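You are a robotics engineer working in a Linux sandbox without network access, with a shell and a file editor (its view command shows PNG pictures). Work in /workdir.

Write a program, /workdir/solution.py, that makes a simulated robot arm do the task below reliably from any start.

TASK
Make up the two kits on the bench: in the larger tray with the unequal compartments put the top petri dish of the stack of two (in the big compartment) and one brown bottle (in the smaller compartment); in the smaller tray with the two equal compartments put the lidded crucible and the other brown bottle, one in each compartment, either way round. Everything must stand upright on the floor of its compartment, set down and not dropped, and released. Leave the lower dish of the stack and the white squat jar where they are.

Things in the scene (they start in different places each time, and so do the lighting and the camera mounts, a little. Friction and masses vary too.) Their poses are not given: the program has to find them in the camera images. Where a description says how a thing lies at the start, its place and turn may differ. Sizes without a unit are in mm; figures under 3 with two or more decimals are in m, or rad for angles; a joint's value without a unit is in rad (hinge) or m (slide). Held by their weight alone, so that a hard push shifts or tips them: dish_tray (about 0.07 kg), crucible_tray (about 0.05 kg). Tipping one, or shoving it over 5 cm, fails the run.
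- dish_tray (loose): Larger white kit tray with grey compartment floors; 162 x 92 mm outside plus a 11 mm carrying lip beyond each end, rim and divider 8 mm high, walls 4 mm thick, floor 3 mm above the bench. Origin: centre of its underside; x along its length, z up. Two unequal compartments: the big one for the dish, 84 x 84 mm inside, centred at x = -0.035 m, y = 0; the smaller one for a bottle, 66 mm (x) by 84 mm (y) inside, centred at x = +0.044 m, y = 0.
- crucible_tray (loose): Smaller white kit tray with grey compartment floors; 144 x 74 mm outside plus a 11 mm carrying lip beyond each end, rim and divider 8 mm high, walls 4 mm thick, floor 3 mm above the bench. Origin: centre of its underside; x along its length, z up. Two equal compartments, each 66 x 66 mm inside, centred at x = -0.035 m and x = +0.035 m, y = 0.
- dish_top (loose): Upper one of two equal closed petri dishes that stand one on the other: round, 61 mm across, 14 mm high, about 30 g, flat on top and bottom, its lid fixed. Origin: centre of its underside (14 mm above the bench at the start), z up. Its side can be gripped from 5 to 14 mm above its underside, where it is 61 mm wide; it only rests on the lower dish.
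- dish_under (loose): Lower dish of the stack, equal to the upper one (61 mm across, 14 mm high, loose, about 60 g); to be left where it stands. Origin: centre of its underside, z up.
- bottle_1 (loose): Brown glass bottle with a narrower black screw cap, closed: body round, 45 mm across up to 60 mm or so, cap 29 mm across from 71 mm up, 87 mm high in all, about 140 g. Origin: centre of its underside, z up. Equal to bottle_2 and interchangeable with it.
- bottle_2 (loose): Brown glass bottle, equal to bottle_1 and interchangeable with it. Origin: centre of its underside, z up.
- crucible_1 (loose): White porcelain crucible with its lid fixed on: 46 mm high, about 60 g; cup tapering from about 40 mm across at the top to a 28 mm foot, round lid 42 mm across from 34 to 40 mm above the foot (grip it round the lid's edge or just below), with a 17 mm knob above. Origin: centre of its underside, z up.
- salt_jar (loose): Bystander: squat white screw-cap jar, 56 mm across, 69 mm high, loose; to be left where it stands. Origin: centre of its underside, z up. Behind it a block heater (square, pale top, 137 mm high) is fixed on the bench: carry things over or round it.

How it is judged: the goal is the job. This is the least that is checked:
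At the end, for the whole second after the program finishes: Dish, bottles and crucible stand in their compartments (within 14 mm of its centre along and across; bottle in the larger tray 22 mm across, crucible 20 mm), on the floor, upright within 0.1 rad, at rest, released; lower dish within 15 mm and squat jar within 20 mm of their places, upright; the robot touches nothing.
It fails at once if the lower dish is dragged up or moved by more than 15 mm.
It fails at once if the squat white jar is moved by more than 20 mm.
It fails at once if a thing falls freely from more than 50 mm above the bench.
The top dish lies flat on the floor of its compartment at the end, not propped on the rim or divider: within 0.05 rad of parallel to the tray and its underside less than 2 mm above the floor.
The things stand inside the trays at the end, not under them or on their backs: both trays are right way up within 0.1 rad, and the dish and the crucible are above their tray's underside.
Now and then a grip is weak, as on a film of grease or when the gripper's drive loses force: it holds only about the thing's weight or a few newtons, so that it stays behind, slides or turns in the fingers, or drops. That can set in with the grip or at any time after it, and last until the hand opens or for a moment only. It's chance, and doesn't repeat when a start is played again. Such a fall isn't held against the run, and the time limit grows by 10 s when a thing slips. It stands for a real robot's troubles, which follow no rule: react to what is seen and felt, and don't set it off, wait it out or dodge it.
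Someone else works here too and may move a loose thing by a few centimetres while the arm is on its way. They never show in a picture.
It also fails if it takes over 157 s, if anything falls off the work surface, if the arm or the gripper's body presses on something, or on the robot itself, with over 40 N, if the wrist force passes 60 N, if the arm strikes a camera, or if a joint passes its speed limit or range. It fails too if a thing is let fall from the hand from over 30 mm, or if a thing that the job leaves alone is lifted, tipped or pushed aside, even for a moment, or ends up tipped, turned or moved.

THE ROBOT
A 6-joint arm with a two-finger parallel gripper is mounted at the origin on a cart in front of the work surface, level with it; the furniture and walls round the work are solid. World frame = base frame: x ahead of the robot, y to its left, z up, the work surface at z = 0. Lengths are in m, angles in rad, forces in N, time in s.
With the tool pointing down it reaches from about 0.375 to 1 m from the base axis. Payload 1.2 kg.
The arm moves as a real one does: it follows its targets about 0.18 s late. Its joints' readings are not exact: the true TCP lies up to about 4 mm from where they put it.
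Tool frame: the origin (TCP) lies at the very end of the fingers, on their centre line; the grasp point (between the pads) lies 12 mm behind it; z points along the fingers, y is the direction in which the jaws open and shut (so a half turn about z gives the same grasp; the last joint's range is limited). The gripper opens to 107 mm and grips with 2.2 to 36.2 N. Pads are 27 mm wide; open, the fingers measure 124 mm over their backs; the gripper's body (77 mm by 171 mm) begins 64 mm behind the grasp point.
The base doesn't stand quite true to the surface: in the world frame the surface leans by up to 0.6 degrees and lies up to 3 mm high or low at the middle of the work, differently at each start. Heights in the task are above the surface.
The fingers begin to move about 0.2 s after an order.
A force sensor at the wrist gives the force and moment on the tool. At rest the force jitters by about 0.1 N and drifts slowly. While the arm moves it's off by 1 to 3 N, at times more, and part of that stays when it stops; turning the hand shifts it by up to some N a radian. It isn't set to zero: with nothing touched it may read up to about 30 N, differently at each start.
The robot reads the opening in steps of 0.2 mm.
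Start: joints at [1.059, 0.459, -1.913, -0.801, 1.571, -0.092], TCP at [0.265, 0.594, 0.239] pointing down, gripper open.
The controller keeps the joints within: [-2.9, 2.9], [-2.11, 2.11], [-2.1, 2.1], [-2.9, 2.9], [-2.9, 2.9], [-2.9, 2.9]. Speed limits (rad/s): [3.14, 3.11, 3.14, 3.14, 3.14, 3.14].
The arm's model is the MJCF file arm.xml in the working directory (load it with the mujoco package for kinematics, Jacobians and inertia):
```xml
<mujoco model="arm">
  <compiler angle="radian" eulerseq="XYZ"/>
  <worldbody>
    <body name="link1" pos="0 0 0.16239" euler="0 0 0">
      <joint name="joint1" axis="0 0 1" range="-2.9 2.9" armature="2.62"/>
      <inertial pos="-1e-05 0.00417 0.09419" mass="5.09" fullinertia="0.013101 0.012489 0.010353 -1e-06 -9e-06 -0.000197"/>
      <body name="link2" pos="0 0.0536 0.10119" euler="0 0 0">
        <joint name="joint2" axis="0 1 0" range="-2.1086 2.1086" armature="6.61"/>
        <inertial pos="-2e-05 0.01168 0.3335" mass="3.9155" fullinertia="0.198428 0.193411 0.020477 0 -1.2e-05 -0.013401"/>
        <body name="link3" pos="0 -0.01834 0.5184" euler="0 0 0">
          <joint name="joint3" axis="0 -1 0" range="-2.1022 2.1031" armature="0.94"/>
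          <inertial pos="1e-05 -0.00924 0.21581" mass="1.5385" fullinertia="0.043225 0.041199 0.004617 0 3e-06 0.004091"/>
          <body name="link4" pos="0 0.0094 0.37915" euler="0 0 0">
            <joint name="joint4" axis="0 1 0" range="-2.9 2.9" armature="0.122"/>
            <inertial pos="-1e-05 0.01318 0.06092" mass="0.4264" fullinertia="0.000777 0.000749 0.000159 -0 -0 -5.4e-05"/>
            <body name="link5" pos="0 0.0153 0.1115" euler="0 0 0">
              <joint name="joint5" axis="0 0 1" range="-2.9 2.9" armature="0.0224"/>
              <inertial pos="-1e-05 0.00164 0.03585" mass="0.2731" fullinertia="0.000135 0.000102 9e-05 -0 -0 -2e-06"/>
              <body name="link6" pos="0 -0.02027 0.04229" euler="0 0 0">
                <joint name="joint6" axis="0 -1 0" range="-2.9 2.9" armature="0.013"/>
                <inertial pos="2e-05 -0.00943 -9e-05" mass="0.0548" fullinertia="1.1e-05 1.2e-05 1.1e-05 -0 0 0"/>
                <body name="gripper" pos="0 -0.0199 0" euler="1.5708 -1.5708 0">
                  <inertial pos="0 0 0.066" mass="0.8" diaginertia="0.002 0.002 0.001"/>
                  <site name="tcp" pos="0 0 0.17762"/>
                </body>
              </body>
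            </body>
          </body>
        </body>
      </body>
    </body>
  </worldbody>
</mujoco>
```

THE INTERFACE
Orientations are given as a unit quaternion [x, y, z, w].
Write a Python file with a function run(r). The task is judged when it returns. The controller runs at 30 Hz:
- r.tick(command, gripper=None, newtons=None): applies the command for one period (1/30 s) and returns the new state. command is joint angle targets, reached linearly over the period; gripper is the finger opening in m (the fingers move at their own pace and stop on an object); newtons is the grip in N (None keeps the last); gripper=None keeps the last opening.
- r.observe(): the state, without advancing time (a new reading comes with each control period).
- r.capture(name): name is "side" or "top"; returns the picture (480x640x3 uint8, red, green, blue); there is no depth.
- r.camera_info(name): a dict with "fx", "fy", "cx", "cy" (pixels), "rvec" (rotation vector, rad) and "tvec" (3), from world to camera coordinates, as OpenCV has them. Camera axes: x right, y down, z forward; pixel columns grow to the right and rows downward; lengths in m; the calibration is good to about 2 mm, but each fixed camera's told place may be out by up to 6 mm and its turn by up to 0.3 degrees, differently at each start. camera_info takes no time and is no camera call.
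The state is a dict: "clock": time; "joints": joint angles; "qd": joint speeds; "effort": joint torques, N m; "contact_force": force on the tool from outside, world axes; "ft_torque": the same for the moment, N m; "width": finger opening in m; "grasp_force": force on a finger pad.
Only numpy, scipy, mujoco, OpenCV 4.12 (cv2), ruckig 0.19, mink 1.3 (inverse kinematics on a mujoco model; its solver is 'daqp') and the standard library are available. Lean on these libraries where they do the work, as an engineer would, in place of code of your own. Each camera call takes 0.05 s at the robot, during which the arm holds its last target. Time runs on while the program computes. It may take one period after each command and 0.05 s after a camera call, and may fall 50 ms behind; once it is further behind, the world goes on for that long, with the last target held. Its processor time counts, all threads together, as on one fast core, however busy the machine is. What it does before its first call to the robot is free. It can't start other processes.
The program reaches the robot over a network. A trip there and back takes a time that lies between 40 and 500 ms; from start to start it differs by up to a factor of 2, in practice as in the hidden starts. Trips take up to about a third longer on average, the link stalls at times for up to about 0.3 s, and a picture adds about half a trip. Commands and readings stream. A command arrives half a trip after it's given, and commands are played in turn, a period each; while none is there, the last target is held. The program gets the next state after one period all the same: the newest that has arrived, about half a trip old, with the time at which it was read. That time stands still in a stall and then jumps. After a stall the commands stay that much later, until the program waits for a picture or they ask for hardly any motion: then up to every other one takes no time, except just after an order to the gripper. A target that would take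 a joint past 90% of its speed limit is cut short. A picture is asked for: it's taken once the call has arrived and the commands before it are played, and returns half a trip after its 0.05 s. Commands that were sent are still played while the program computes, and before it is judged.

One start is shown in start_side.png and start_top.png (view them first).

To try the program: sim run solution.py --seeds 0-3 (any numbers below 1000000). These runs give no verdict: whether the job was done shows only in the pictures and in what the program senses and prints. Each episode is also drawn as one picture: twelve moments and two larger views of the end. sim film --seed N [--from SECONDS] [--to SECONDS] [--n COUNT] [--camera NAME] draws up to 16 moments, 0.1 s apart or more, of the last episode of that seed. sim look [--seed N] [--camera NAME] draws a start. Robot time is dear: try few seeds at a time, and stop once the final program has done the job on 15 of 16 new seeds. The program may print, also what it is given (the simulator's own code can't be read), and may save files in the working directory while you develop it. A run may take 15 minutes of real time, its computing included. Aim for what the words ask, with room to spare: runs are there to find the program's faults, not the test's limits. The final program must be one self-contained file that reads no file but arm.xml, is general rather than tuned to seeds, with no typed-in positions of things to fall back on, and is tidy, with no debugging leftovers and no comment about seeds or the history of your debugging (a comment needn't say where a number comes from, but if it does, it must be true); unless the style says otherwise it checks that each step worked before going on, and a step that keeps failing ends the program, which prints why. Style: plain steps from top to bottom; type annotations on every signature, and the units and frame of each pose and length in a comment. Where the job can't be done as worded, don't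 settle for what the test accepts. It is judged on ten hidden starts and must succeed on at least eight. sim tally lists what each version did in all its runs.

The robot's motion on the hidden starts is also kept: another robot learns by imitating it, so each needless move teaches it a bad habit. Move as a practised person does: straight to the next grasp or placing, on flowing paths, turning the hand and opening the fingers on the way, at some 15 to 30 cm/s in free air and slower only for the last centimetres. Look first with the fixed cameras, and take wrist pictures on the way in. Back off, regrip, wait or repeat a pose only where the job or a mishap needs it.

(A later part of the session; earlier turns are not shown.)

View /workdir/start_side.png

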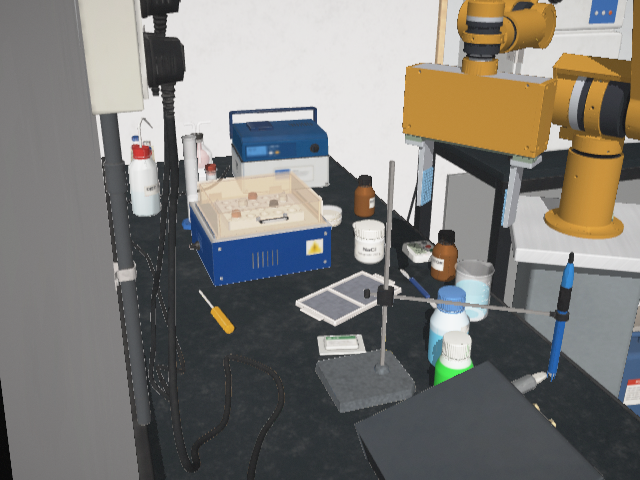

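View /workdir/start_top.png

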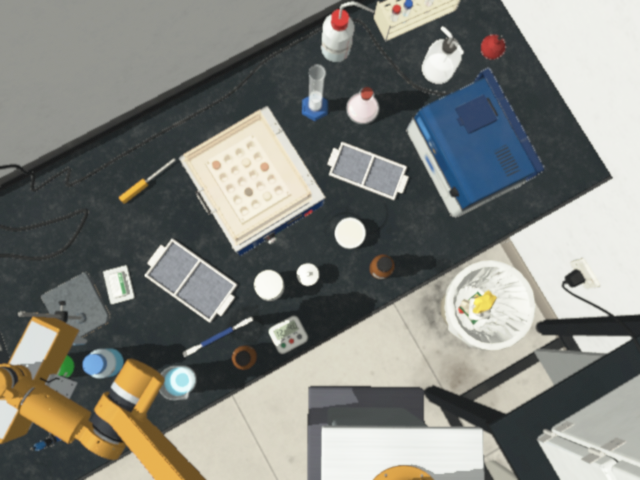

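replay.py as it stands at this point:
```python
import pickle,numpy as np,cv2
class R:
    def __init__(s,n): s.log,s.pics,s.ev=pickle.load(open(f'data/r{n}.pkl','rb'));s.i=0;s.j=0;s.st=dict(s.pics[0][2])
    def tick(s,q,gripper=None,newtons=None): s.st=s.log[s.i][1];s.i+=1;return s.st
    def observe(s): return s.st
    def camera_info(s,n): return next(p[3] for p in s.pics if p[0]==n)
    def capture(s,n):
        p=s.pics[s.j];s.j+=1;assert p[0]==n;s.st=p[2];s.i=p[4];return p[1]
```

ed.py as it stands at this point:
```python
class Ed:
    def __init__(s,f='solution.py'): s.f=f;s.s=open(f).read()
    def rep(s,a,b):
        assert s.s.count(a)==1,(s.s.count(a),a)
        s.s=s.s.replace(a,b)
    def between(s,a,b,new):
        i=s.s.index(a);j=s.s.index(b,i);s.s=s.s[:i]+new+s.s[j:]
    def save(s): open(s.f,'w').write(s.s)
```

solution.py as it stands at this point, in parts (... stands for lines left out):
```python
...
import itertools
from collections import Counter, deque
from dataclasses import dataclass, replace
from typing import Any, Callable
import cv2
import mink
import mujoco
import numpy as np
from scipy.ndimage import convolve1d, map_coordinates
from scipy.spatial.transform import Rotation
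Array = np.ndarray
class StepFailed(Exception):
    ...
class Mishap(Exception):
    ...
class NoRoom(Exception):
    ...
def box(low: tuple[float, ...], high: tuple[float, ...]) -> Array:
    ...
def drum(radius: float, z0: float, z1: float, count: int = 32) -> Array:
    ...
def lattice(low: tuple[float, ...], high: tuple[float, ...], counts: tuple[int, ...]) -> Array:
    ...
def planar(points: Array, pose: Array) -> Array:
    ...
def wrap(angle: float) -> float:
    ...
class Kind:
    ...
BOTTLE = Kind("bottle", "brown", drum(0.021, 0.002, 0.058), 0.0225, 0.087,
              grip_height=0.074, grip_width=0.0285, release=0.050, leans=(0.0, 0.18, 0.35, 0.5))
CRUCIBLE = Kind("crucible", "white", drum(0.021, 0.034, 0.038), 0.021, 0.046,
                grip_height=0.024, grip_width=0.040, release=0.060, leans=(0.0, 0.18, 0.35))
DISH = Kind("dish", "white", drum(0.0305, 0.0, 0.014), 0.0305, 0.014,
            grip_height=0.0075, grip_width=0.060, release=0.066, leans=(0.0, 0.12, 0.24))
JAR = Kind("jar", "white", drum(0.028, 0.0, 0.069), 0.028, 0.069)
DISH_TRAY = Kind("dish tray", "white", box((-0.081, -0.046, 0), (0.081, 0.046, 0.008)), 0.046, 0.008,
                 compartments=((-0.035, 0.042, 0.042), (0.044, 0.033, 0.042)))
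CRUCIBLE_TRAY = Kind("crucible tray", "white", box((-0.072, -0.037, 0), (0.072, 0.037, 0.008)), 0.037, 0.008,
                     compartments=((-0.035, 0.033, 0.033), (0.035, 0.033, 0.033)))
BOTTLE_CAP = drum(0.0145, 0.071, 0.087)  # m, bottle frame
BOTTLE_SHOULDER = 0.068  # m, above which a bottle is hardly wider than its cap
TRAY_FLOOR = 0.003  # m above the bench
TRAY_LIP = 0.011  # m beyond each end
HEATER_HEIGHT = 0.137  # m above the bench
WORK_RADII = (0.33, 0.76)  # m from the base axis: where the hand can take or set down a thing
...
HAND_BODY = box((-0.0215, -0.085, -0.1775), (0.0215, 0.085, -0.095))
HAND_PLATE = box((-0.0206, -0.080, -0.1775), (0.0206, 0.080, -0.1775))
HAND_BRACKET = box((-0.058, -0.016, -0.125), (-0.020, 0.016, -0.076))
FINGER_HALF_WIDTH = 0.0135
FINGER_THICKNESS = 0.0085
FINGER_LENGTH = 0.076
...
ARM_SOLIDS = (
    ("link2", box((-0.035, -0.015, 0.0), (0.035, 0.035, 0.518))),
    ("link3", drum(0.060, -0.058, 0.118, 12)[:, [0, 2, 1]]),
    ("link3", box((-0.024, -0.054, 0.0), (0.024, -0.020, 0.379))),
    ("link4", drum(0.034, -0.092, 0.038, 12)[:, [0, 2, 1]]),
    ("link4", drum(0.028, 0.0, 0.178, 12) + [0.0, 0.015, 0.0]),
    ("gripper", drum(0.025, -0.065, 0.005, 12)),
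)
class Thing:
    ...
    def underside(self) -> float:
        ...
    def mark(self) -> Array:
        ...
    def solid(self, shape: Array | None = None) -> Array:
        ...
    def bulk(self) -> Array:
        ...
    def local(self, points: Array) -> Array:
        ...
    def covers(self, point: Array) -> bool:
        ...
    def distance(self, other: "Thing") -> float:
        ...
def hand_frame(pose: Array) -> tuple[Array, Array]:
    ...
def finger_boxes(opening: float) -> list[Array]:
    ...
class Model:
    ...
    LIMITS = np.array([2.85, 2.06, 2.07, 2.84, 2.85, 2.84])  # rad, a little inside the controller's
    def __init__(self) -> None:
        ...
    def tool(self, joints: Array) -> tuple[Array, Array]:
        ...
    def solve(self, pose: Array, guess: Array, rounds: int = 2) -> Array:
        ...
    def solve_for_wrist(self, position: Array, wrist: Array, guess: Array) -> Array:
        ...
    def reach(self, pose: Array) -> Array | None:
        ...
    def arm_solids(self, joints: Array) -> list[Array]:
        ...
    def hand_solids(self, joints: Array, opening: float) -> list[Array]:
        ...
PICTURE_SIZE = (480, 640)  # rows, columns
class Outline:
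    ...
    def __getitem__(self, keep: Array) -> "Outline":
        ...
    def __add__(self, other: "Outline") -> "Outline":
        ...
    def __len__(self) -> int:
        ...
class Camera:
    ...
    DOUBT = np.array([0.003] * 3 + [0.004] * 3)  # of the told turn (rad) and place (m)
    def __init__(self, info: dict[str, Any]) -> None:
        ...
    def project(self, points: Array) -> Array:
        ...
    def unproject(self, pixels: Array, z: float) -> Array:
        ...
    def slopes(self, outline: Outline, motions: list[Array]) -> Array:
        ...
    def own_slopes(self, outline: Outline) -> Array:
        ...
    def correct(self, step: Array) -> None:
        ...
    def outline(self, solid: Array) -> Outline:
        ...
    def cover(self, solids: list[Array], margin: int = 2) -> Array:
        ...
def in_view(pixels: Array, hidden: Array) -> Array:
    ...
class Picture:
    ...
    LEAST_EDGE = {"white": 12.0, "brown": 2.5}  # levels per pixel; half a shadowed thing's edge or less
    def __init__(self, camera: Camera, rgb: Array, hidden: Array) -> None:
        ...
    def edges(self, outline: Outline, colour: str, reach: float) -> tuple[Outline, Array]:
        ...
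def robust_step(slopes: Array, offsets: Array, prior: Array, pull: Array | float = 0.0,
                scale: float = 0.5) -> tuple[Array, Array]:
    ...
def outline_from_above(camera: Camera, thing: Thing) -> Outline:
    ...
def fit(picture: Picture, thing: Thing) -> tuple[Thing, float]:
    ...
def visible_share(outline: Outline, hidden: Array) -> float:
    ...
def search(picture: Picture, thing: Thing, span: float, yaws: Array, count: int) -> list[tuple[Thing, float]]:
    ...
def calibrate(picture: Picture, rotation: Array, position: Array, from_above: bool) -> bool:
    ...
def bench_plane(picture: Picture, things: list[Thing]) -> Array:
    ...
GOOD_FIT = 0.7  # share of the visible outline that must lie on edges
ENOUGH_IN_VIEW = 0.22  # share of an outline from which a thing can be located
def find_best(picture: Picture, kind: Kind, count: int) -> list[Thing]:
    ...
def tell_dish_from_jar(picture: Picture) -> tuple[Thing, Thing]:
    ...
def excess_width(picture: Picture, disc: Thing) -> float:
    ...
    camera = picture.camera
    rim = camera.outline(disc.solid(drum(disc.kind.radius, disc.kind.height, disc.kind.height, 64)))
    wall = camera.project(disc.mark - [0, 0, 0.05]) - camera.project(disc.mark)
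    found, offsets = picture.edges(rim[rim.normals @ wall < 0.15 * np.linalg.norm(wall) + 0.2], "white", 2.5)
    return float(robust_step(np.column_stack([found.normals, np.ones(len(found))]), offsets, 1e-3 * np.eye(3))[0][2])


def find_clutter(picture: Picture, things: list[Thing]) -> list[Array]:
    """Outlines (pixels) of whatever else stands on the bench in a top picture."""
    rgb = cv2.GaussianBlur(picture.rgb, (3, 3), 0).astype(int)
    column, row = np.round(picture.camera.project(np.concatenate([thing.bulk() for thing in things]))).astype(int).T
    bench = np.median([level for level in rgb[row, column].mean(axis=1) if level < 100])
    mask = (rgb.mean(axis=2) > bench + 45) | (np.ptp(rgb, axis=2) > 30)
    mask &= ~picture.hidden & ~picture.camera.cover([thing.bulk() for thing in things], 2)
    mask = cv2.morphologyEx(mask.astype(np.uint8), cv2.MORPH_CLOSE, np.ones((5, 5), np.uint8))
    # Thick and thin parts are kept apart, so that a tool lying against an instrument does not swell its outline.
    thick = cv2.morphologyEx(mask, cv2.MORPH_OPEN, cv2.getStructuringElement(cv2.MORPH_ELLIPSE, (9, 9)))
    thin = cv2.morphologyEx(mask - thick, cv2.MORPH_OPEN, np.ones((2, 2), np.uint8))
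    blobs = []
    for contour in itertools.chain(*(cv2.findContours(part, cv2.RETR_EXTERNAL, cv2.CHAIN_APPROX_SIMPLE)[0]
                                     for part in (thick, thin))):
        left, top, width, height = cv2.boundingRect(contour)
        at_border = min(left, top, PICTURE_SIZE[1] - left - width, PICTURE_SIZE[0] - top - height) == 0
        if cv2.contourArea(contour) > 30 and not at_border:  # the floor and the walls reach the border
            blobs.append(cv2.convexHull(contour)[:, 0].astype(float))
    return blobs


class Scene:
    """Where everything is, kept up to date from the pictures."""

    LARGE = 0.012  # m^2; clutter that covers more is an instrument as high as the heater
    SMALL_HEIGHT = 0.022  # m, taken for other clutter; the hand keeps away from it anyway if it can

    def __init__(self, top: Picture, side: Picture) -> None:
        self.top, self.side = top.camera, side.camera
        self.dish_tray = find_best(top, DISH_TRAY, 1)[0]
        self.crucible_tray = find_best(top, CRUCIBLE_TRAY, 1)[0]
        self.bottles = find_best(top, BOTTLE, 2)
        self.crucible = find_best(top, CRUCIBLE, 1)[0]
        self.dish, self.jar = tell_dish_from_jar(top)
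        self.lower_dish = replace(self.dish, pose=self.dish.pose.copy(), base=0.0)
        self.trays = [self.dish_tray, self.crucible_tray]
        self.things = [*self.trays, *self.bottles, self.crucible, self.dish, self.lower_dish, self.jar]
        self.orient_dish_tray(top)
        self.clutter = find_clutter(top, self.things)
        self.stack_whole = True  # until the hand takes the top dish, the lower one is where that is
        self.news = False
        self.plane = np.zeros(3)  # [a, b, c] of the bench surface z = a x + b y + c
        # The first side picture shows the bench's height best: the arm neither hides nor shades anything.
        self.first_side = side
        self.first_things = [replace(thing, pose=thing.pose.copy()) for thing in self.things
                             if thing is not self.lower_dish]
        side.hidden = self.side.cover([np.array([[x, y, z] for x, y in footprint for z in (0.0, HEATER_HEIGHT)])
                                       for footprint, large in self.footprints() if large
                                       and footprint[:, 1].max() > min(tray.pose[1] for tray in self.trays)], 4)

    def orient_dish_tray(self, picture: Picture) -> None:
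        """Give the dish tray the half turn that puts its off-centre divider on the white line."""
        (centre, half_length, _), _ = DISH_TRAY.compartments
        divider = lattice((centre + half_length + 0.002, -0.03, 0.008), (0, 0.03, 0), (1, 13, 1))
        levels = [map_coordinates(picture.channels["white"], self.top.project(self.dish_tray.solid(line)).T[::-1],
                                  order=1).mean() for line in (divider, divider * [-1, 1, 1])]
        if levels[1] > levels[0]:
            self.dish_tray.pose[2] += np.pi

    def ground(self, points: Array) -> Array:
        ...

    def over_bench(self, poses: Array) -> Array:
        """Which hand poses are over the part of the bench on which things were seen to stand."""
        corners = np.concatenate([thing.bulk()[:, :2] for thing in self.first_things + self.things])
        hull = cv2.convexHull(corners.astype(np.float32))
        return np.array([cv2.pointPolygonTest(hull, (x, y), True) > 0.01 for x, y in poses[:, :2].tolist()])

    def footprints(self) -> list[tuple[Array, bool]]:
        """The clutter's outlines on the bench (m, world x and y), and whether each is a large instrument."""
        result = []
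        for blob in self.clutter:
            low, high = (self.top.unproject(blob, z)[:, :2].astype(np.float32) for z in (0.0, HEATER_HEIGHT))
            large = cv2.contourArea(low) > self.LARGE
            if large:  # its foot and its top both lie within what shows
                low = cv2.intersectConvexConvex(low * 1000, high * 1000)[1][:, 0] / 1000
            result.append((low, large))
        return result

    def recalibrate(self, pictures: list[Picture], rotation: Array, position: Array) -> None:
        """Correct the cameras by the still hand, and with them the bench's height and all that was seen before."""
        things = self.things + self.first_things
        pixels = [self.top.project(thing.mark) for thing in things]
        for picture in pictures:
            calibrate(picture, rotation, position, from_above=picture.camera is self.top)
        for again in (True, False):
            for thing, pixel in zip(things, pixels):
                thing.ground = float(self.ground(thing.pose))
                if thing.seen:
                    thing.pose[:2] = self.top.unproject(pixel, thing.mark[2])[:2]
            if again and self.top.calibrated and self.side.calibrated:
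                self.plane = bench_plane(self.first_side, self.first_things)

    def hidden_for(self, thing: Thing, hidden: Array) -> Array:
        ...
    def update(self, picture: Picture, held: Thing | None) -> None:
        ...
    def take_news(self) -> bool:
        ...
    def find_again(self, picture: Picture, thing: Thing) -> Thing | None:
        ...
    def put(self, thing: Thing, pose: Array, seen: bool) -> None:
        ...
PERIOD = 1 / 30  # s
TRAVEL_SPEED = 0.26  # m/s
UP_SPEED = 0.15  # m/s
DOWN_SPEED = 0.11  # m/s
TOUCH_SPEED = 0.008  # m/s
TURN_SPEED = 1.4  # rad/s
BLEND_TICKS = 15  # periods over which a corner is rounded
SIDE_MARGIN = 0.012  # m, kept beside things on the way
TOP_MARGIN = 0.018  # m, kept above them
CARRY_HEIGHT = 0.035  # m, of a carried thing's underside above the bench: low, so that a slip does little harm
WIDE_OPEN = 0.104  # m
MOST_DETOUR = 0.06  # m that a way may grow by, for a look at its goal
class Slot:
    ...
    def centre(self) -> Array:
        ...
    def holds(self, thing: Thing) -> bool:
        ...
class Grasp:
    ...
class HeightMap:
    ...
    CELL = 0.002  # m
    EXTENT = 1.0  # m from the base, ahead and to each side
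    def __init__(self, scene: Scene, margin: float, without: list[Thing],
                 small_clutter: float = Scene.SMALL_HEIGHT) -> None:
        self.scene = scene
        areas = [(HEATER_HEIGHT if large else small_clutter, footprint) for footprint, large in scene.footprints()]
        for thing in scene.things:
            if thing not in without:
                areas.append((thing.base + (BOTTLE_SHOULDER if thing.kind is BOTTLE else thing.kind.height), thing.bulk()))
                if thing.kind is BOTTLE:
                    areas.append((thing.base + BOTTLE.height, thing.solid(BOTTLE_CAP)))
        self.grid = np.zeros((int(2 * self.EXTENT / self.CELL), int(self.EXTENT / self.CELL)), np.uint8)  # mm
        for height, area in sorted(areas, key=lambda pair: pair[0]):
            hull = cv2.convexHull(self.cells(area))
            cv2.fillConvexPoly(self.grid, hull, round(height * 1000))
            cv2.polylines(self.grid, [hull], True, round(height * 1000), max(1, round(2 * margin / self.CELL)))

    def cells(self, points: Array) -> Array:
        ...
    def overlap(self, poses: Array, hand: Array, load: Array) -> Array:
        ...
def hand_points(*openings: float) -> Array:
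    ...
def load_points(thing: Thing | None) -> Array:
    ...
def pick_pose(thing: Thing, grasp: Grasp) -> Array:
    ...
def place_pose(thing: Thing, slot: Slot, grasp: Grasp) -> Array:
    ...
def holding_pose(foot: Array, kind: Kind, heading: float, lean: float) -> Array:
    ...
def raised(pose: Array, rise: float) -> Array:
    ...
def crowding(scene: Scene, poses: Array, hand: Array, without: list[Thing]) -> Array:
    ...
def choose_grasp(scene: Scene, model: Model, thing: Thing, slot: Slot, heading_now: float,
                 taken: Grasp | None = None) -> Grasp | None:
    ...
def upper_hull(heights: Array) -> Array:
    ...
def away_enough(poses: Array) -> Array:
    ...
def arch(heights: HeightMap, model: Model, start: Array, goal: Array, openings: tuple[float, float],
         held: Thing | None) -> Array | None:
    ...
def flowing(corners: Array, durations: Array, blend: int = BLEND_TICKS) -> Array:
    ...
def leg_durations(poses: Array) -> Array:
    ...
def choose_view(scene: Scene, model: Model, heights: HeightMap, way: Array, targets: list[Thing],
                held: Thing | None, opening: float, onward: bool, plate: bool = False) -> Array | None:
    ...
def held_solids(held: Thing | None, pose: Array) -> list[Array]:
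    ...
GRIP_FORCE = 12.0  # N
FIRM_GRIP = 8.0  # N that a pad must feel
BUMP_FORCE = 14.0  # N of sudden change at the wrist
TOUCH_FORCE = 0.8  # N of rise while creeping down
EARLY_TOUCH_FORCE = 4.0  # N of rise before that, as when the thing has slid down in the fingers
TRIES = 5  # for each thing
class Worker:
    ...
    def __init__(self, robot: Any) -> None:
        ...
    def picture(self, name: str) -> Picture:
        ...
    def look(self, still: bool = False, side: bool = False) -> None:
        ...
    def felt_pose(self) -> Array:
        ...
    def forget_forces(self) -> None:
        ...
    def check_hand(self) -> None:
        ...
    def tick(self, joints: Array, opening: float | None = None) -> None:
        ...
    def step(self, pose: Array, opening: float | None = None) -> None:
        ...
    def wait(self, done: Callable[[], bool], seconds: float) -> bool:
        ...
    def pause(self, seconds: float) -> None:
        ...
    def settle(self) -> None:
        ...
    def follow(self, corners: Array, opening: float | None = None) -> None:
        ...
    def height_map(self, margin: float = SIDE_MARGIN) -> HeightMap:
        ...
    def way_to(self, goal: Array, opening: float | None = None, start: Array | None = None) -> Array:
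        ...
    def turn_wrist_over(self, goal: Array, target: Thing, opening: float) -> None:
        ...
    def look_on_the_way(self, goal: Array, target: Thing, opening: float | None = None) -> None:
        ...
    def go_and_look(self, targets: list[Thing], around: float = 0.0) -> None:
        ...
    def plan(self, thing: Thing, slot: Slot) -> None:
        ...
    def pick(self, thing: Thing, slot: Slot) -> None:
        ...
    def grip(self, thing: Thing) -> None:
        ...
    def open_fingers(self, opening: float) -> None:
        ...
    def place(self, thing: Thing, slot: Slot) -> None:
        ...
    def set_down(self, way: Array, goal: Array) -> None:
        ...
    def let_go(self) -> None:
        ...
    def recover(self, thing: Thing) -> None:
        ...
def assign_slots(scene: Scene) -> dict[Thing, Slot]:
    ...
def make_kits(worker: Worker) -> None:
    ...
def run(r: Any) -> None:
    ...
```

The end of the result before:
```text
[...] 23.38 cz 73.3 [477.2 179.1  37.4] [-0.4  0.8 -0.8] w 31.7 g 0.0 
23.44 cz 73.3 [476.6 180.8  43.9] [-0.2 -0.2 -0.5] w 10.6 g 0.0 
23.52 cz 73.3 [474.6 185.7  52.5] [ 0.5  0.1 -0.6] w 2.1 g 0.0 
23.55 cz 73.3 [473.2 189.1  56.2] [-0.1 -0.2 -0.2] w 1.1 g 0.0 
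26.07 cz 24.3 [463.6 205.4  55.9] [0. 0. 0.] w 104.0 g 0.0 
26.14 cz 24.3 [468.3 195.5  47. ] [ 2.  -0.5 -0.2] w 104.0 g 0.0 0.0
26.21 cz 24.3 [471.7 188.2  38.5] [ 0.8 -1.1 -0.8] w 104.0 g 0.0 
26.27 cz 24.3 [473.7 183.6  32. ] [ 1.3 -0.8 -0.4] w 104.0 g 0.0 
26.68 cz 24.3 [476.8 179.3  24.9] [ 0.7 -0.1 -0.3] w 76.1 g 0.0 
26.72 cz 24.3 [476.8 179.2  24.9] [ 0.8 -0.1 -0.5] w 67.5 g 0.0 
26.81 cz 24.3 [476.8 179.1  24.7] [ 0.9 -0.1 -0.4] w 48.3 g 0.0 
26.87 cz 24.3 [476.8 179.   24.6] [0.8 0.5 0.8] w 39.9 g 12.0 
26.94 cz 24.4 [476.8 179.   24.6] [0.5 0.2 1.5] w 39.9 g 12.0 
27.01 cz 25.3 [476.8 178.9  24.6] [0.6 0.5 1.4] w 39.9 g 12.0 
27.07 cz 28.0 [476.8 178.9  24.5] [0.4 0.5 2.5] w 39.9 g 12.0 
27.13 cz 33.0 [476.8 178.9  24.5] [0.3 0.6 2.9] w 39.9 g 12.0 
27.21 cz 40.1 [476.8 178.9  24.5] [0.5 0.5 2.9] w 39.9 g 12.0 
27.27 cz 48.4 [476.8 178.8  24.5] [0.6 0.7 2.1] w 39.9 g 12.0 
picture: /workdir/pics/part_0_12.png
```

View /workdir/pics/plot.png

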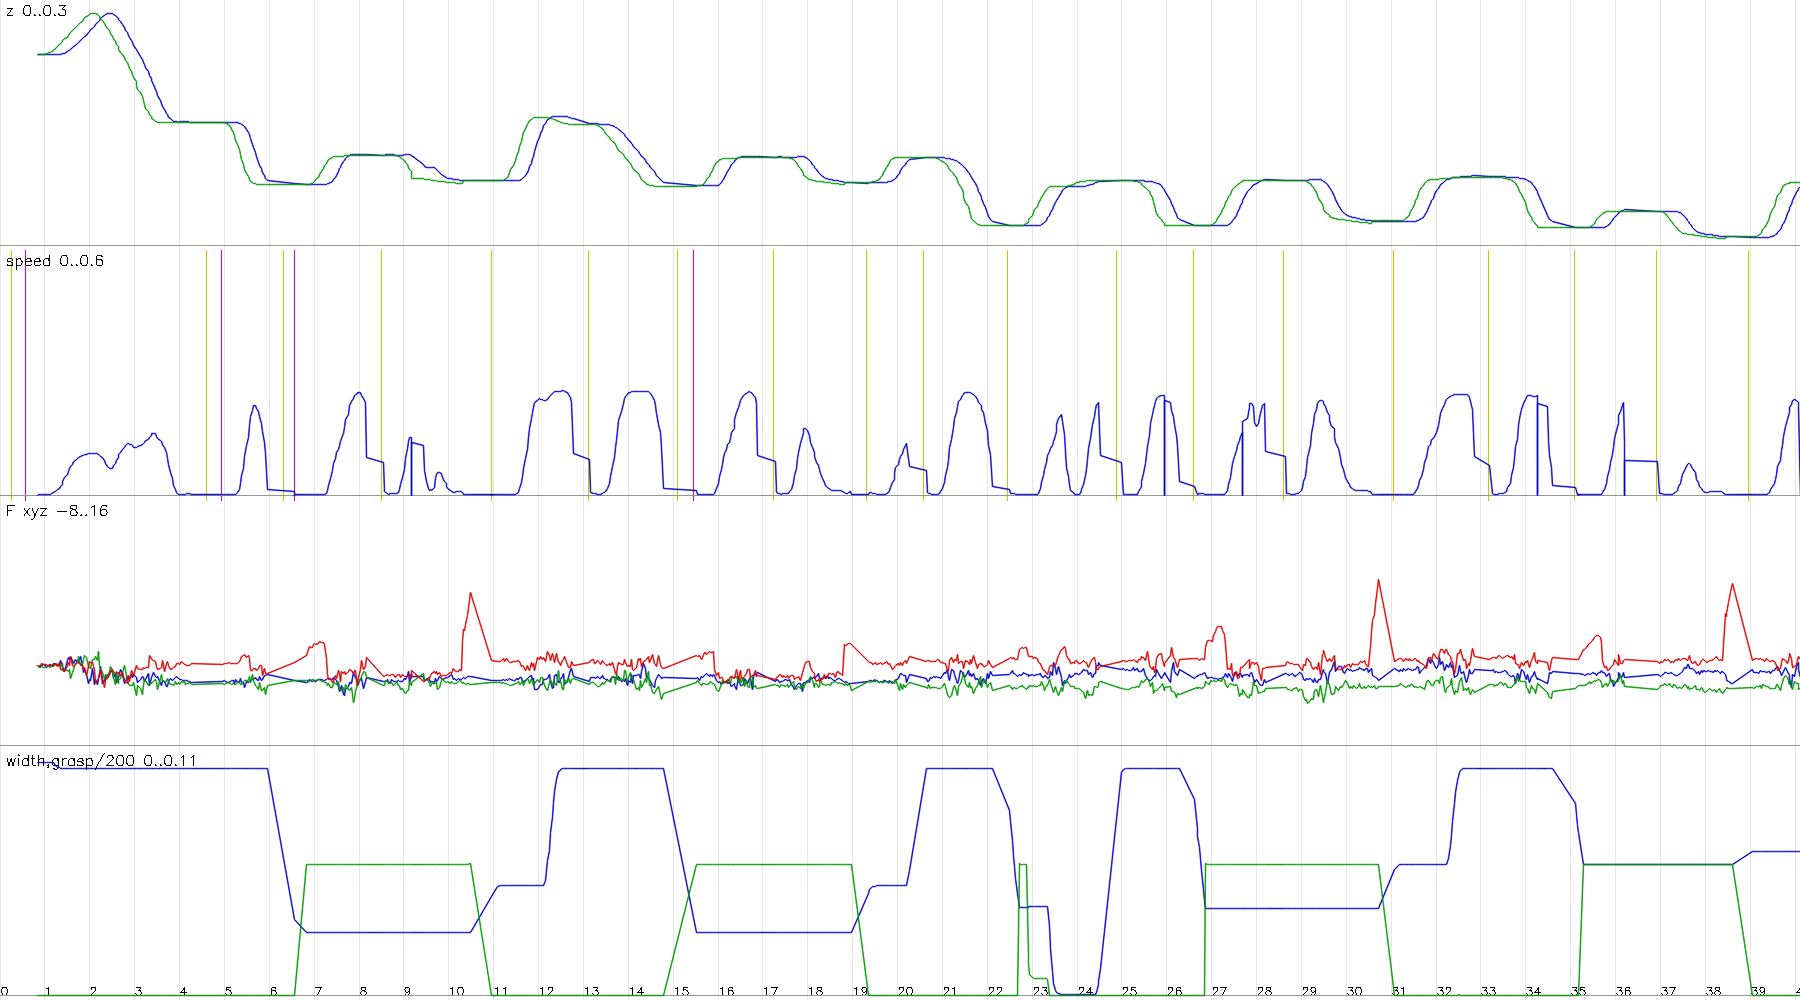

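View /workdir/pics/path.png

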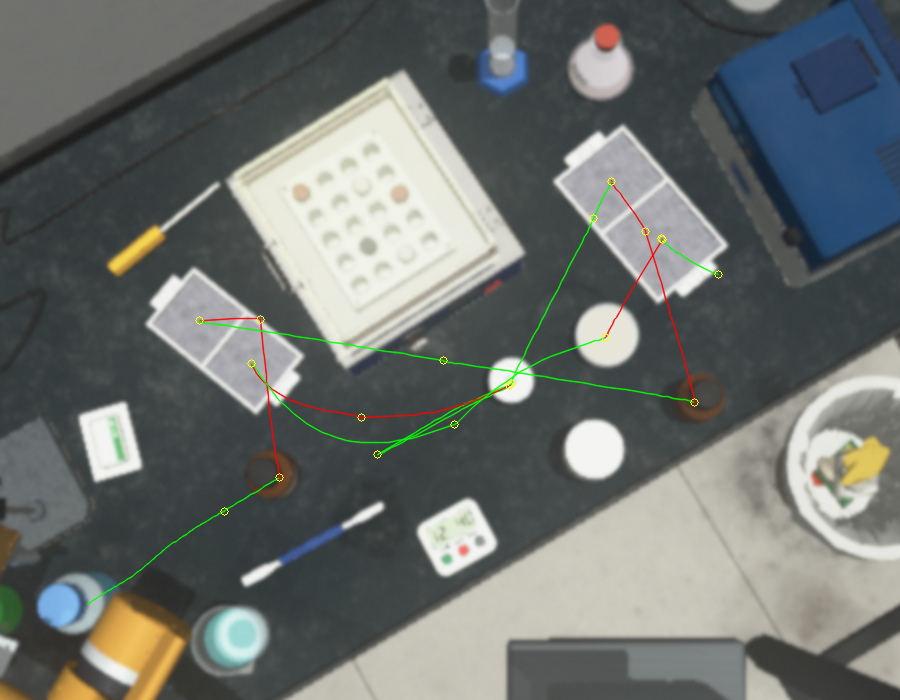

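```bash
cd /workdir; cat > t11.py <<'E'
from replay import *
import sys,importlib
S=importlib.import_module(sys.argv[1])
o=[]
for n in sys.argv[2:]:
    r=R(n);w=S.Worker(r);cam=w.scene.top;im=cv2.resize(r.pics[0][1],None,fx=3,fy=3,interpolation=cv2.INTER_CUBIC)
    im=(255*(im/255.)**.6).astype('u1')
    for f,l in w.scene.footprints():
        cv2.polylines(im,[(cam.project(np.c_[f,0*f[:,0]])*3+1).astype(int)],True,(255,0,0) if l else (0,255,0),1)
    for b in w.scene.clutter: cv2.polylines(im,[(b*3+1).astype(int)],True,(255,255,0),1)
    o.append(im[270:840,500:1500])
cv2.imwrite('pics/ov.png',np.vstack([np.hstack(o[i:i+2]) for i in range(0,len(o),2)])[...,::-1])
E
python t11.py v3 0.18039 0.21010 0.21672 0.20138; python - <<'E'
import pickle,numpy as np
log,pics,ev=pickle.load(open('/workdir/data/r0.21010.pkl','rb'))
print([(round(p[2]['clock'],1),np.round(p[2]['contact_force']-log[0][1]['contact_force'],1).tolist()) for p in pics])
E
```

View /workdir/pics/ov.png

```text
[(0.2, [-0.0, -0.1, 0.0]), (0.6, [-0.0, -0.1, 0.2]), (4.6, [-1.7, -2.1, 0.2]), (4.9, [-1.8, -1.8, 0.1]), (6.3, [-1.4, -1.7, 0.6]), (6.6, [-1.5, -1.6, 0.3]), (8.5, [-1.4, -2.2, -0.9]), (10.9, [-1.6, -1.8, 0.5]), (13.1, [-1.7, -2.0, 0.5]), (15.1, [-1.3, -1.9, 0.4]), (15.4, [-1.3, -1.8, 1.2]), (17.2, [-1.4, -1.8, -1.1]), (19.3, [-1.8, -1.7, 0.2]), (20.6, [-1.5, -2.1, 0.5]), (22.4, [-0.7, -2.4, 0.7]), (24.9, [-0.7, -2.2, 0.2]), (26.6, [-1.3, -2.3, 0.7]), (28.6, [-0.8, -2.1, 0.1]), (31.1, [-0.6, -2.2, 0.8]), (33.2, [-0.6, -2.0, 0.8]), (35.1, [-0.8, -2.1, 0.7]), (36.9, [-0.8, -2.1, 0.2]), (39.0, [-0.9, -2.4, 0.5]), (40.5, [-1.2, 23.7, 5.1])]
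```

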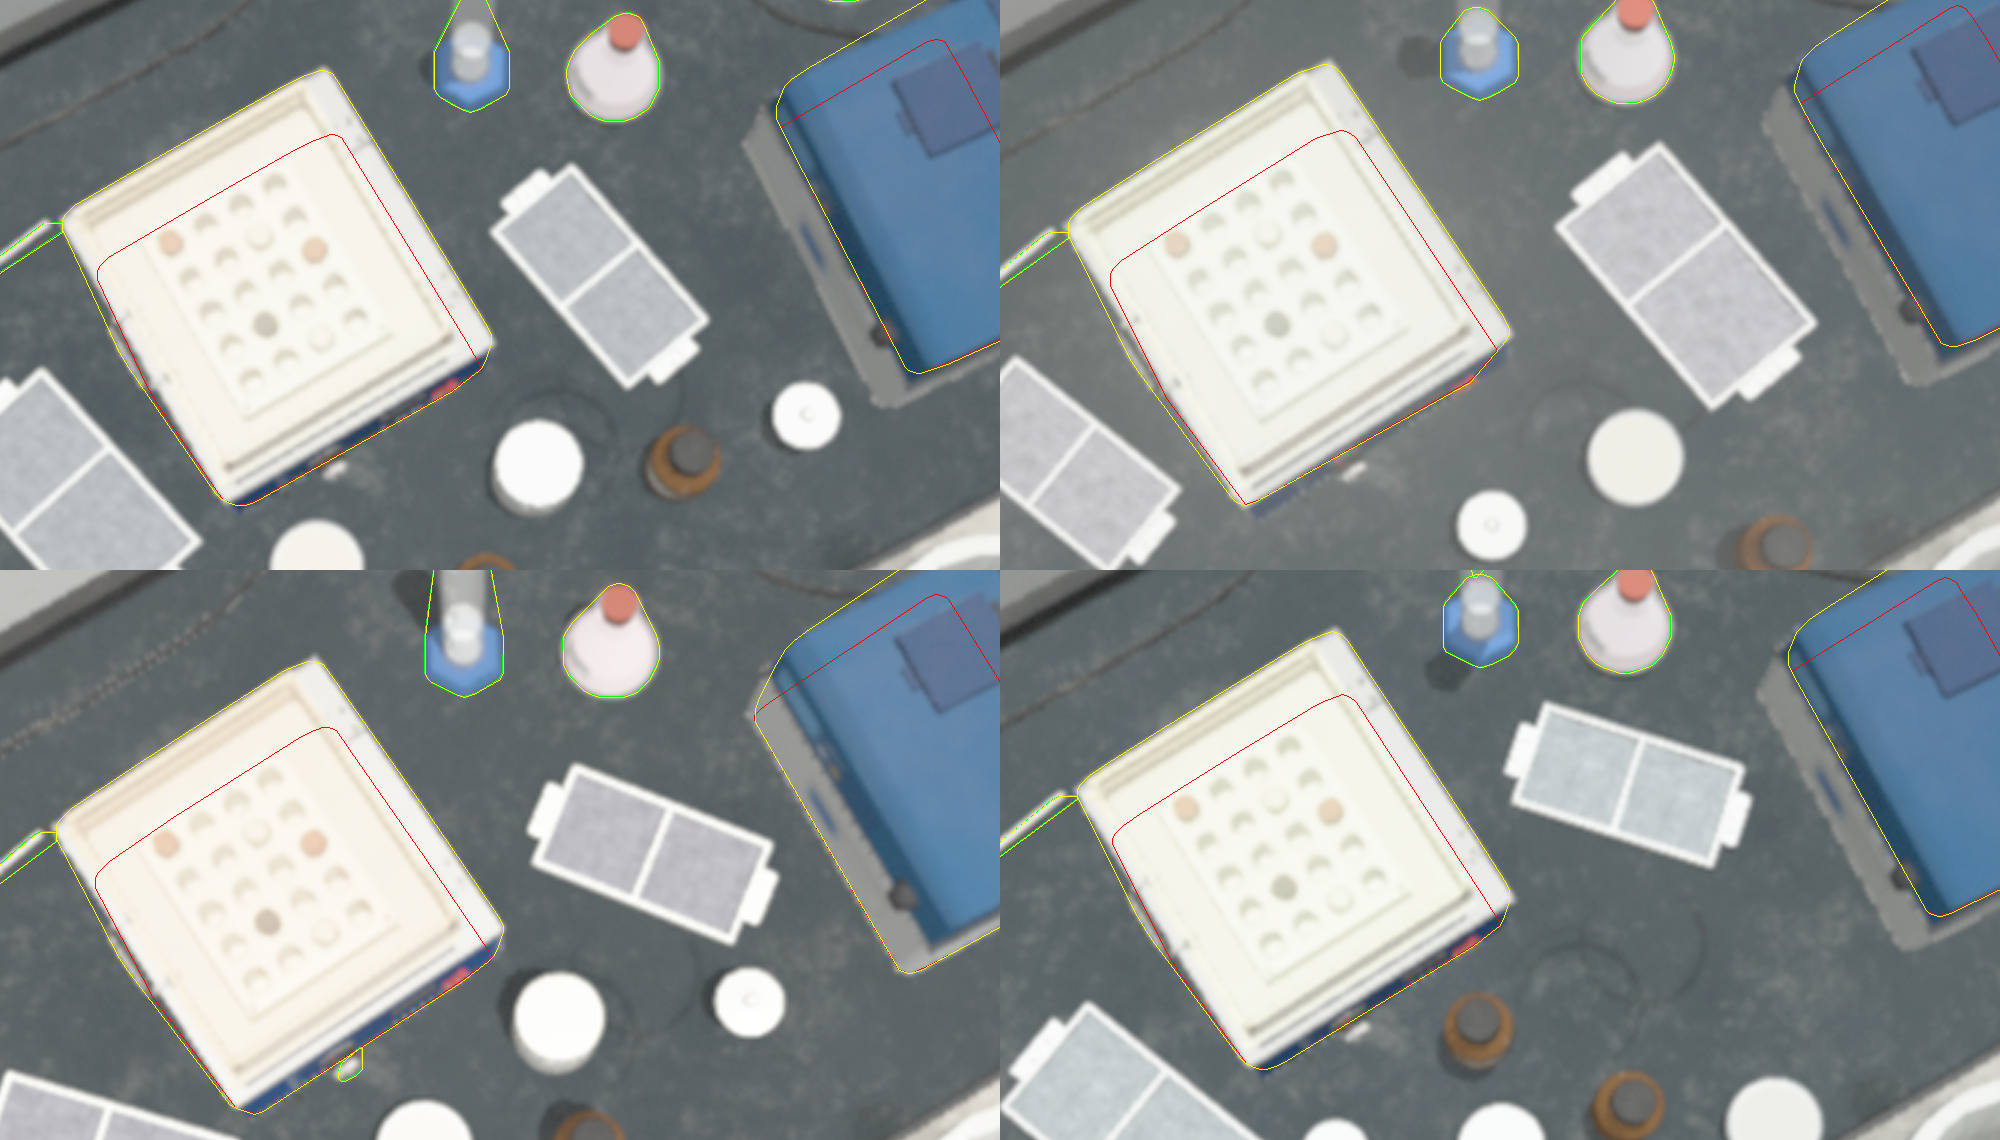

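```bash
cd /workdir; cat > t12.py <<'E'
from replay import *
from scipy.optimize import least_squares
from scipy.signal import lfilter
for n in('0.21010','0.18039','0.21710','0.21401'):
    r=R(n);segs=[p[4] for p in r.pics];out=[]
    for a,b in zip(segs,segs[1:]):
        if b-a<45: continue
        L=r.log[a:b];t=np.array([l[1]['clock'] for l in L])
        if np.diff(t).max()>.08 or np.diff(t).min()<=0: continue
        C=np.array([l[0] for l in L]);Q=np.array([l[1]['joints'] for l in L]);tc=t[0]+np.arange(len(L))/30;tt=np.arange(t[0]-.5,t[-1],.002)
        def res(x):
            y=np.stack([np.interp(tt-x[0],tc,c)-c[0] for c in C.T[:4]],1)
            for tau in x[1:]: k=np.exp(-.002/tau);y=lfilter([1-k],[1,-k],y,axis=0)
            return (np.stack([np.interp(t,tt,c) for c in y.T],1)+C[0,:4]-Q[:,:4]).ravel()
        s=least_squares(res,[.15,.1,.03],bounds=([0,.003,.003],[1,1,1]));out.append(np.r_[s.x,np.abs(s.fun).max()].round(3).tolist())
    print(n,out[:5])
E
python t12.py
python - <<'E'
from ed import *
e=Ed()
e.between("def find_clutter","class Scene",'''def find_clutter(picture: Picture, things: list[Thing]) -> list[tuple[Array, bool]]:
    """Outlines (pixels) of whatever else stands on the bench in a top picture, and whether each is pale."""
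    solids = [thing.bulk() for thing in things]
    rgb = cv2.GaussianBlur(picture.rgb, (3, 3), 0).astype(int)
    column, row = np.round(picture.camera.project(np.concatenate(solids))).astype(int).T
    bench = np.median([level for level in rgb[row, column].mean(axis=1) if level < 100])
    unknown = ~picture.hidden & ~picture.camera.cover(solids, 2)
    pale = rgb.min(axis=2) > bench + 45
    coloured = ~pale & (np.ptp(rgb, axis=2) > 30) & (rgb.mean(axis=2) > bench + 5)
    disc = cv2.getStructuringElement(cv2.MORPH_ELLIPSE, (9, 9))
    blobs = []
    for is_pale, mask in ((True, pale), (False, coloured)):
        mask = cv2.morphologyEx((mask & unknown).astype(np.uint8), cv2.MORPH_CLOSE, np.ones((3, 3), np.uint8))
        # Thick and thin parts are kept apart, so that a tool lying against an instrument does not swell its outline.
        thick = mask & cv2.dilate(cv2.morphologyEx(mask, cv2.MORPH_OPEN, disc), np.ones((3, 3), np.uint8))
        thin = cv2.morphologyEx(mask - thick, cv2.MORPH_OPEN, np.ones((2, 2), np.uint8))
        for part in (thick, thin):
            for contour in cv2.findContours(part, cv2.RETR_EXTERNAL, cv2.CHAIN_APPROX_SIMPLE)[0]:
                left, top, width, height = cv2.boundingRect(contour)
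                at_border = min(left, top, PICTURE_SIZE[1] - left - width, PICTURE_SIZE[0] - top - height) == 0
                if cv2.contourArea(contour) > 6 and not at_border:  # the floor and the walls reach the border
                    blobs.append((cv2.convexHull(contour)[:, 0].astype(float), is_pale))
    return blobs


''')
e.between("    LARGE = 0.012","    def __init__(self, top",'''    LARGE = 0.012  # m^2; clutter that covers more is an instrument: the heater if its top is pale
    INSTRUMENT_HEIGHT = 0.16  # m, taken for another instrument
    SMALL_HEIGHT = 0.022  # m, taken for small clutter; the hand keeps away from it anyway if it can

''')
e.between("        side.hidden = self.side.cover","    def orient_dish",'''        heaters = [np.array([[x, y, z] for x, y in footprint for z in (0.0, height)])
                   for footprint, height in self.footprints() if height == HEATER_HEIGHT]
        if not heaters:
            raise StepFailed("the top picture does not show the block heater")
        side.hidden = self.side.cover(heaters, 3)

''')
e.between("    def footprints(self)","    def recalibrate",'''    def footprints(self) -> list[tuple[Array, float]]:
        """Points round each piece of clutter (m, world x and y), and its height (m)."""
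        result = []
        for blob, pale in self.clutter:
            flat = self.top.unproject(blob, 0.0)[:, :2]
            if cv2.contourArea(flat.astype(np.float32)) < self.LARGE:
                result.append((flat, self.SMALL_HEIGHT))
            else:  # what shows of an instrument are its upper faces, at heights that are only roughly known
                faces = np.concatenate([self.top.unproject(blob, share * HEATER_HEIGHT)[:, :2] for share in (0.6, 1.0)])
                result.append((faces, HEATER_HEIGHT if pale else self.INSTRUMENT_HEIGHT))
        return result

''')
e.rep("areas = [(HEATER_HEIGHT if large else small_clutter, footprint) for footprint, large in scene.footprints()]","areas = [(max(height, small_clutter), footprint) for footprint, height in scene.footprints()]")
e.save()
s=open('t11.py').read().replace("(cam.project(np.c_[f,0*f[:,0]])*3+1).astype(int)]","cv2.convexHull((cam.project(np.c_[f,0*f[:,0]])*3+1).astype('i4'))]").replace("if l else","if l>.1 else").replace("for b in w.scene.clutter","for b,_ in []")
s=s.replace("    o.append(im[","""    sd=cv2.resize(r.pics[1][1],None,fx=2,fy=2)
    for f,l in w.scene.footprints():
        if l>.1:
            for z in(0,l): cv2.polylines(sd,[cv2.convexHull((w.scene.side.project(np.c_[f,0*f[:,0]+z])*2).astype('i4'))],True,(255,0,0),1)
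    im[270:840,1500:1900]=sd[100:670,330:730]
    o.append(im[""").replace("500:1500]","600:1900]")
open('t11.py','w').write(s)
E
python t11.py solution 0.18039 0.21010 0.21672 0.17705
```

View /workdir/pics/ov.png

```text
0.21010 [[0.29, 0.057, 0.057, 0.003], [0.303, 0.065, 0.003, 0.002]]
0.18039 [[0.232, 0.06, 0.078, 0.004], [0.245, 0.065, 0.065, 0.004], [0.23, 0.074, 0.051, 0.003], [0.284, 0.081, 0.022, 0.003]]
0.21710 [[0.194, 0.069, 0.069, 0.01], [0.209, 0.084, 0.029, 0.004], [0.234, 0.084, 0.022, 0.004], [0.222, 0.08, 0.019, 0.003]]
0.21401 [[0.219, 0.075, 0.046, 0.003], [0.196, 0.075, 0.054, 0.004], [0.273, 0.062, 0.003, 0.005]]
```

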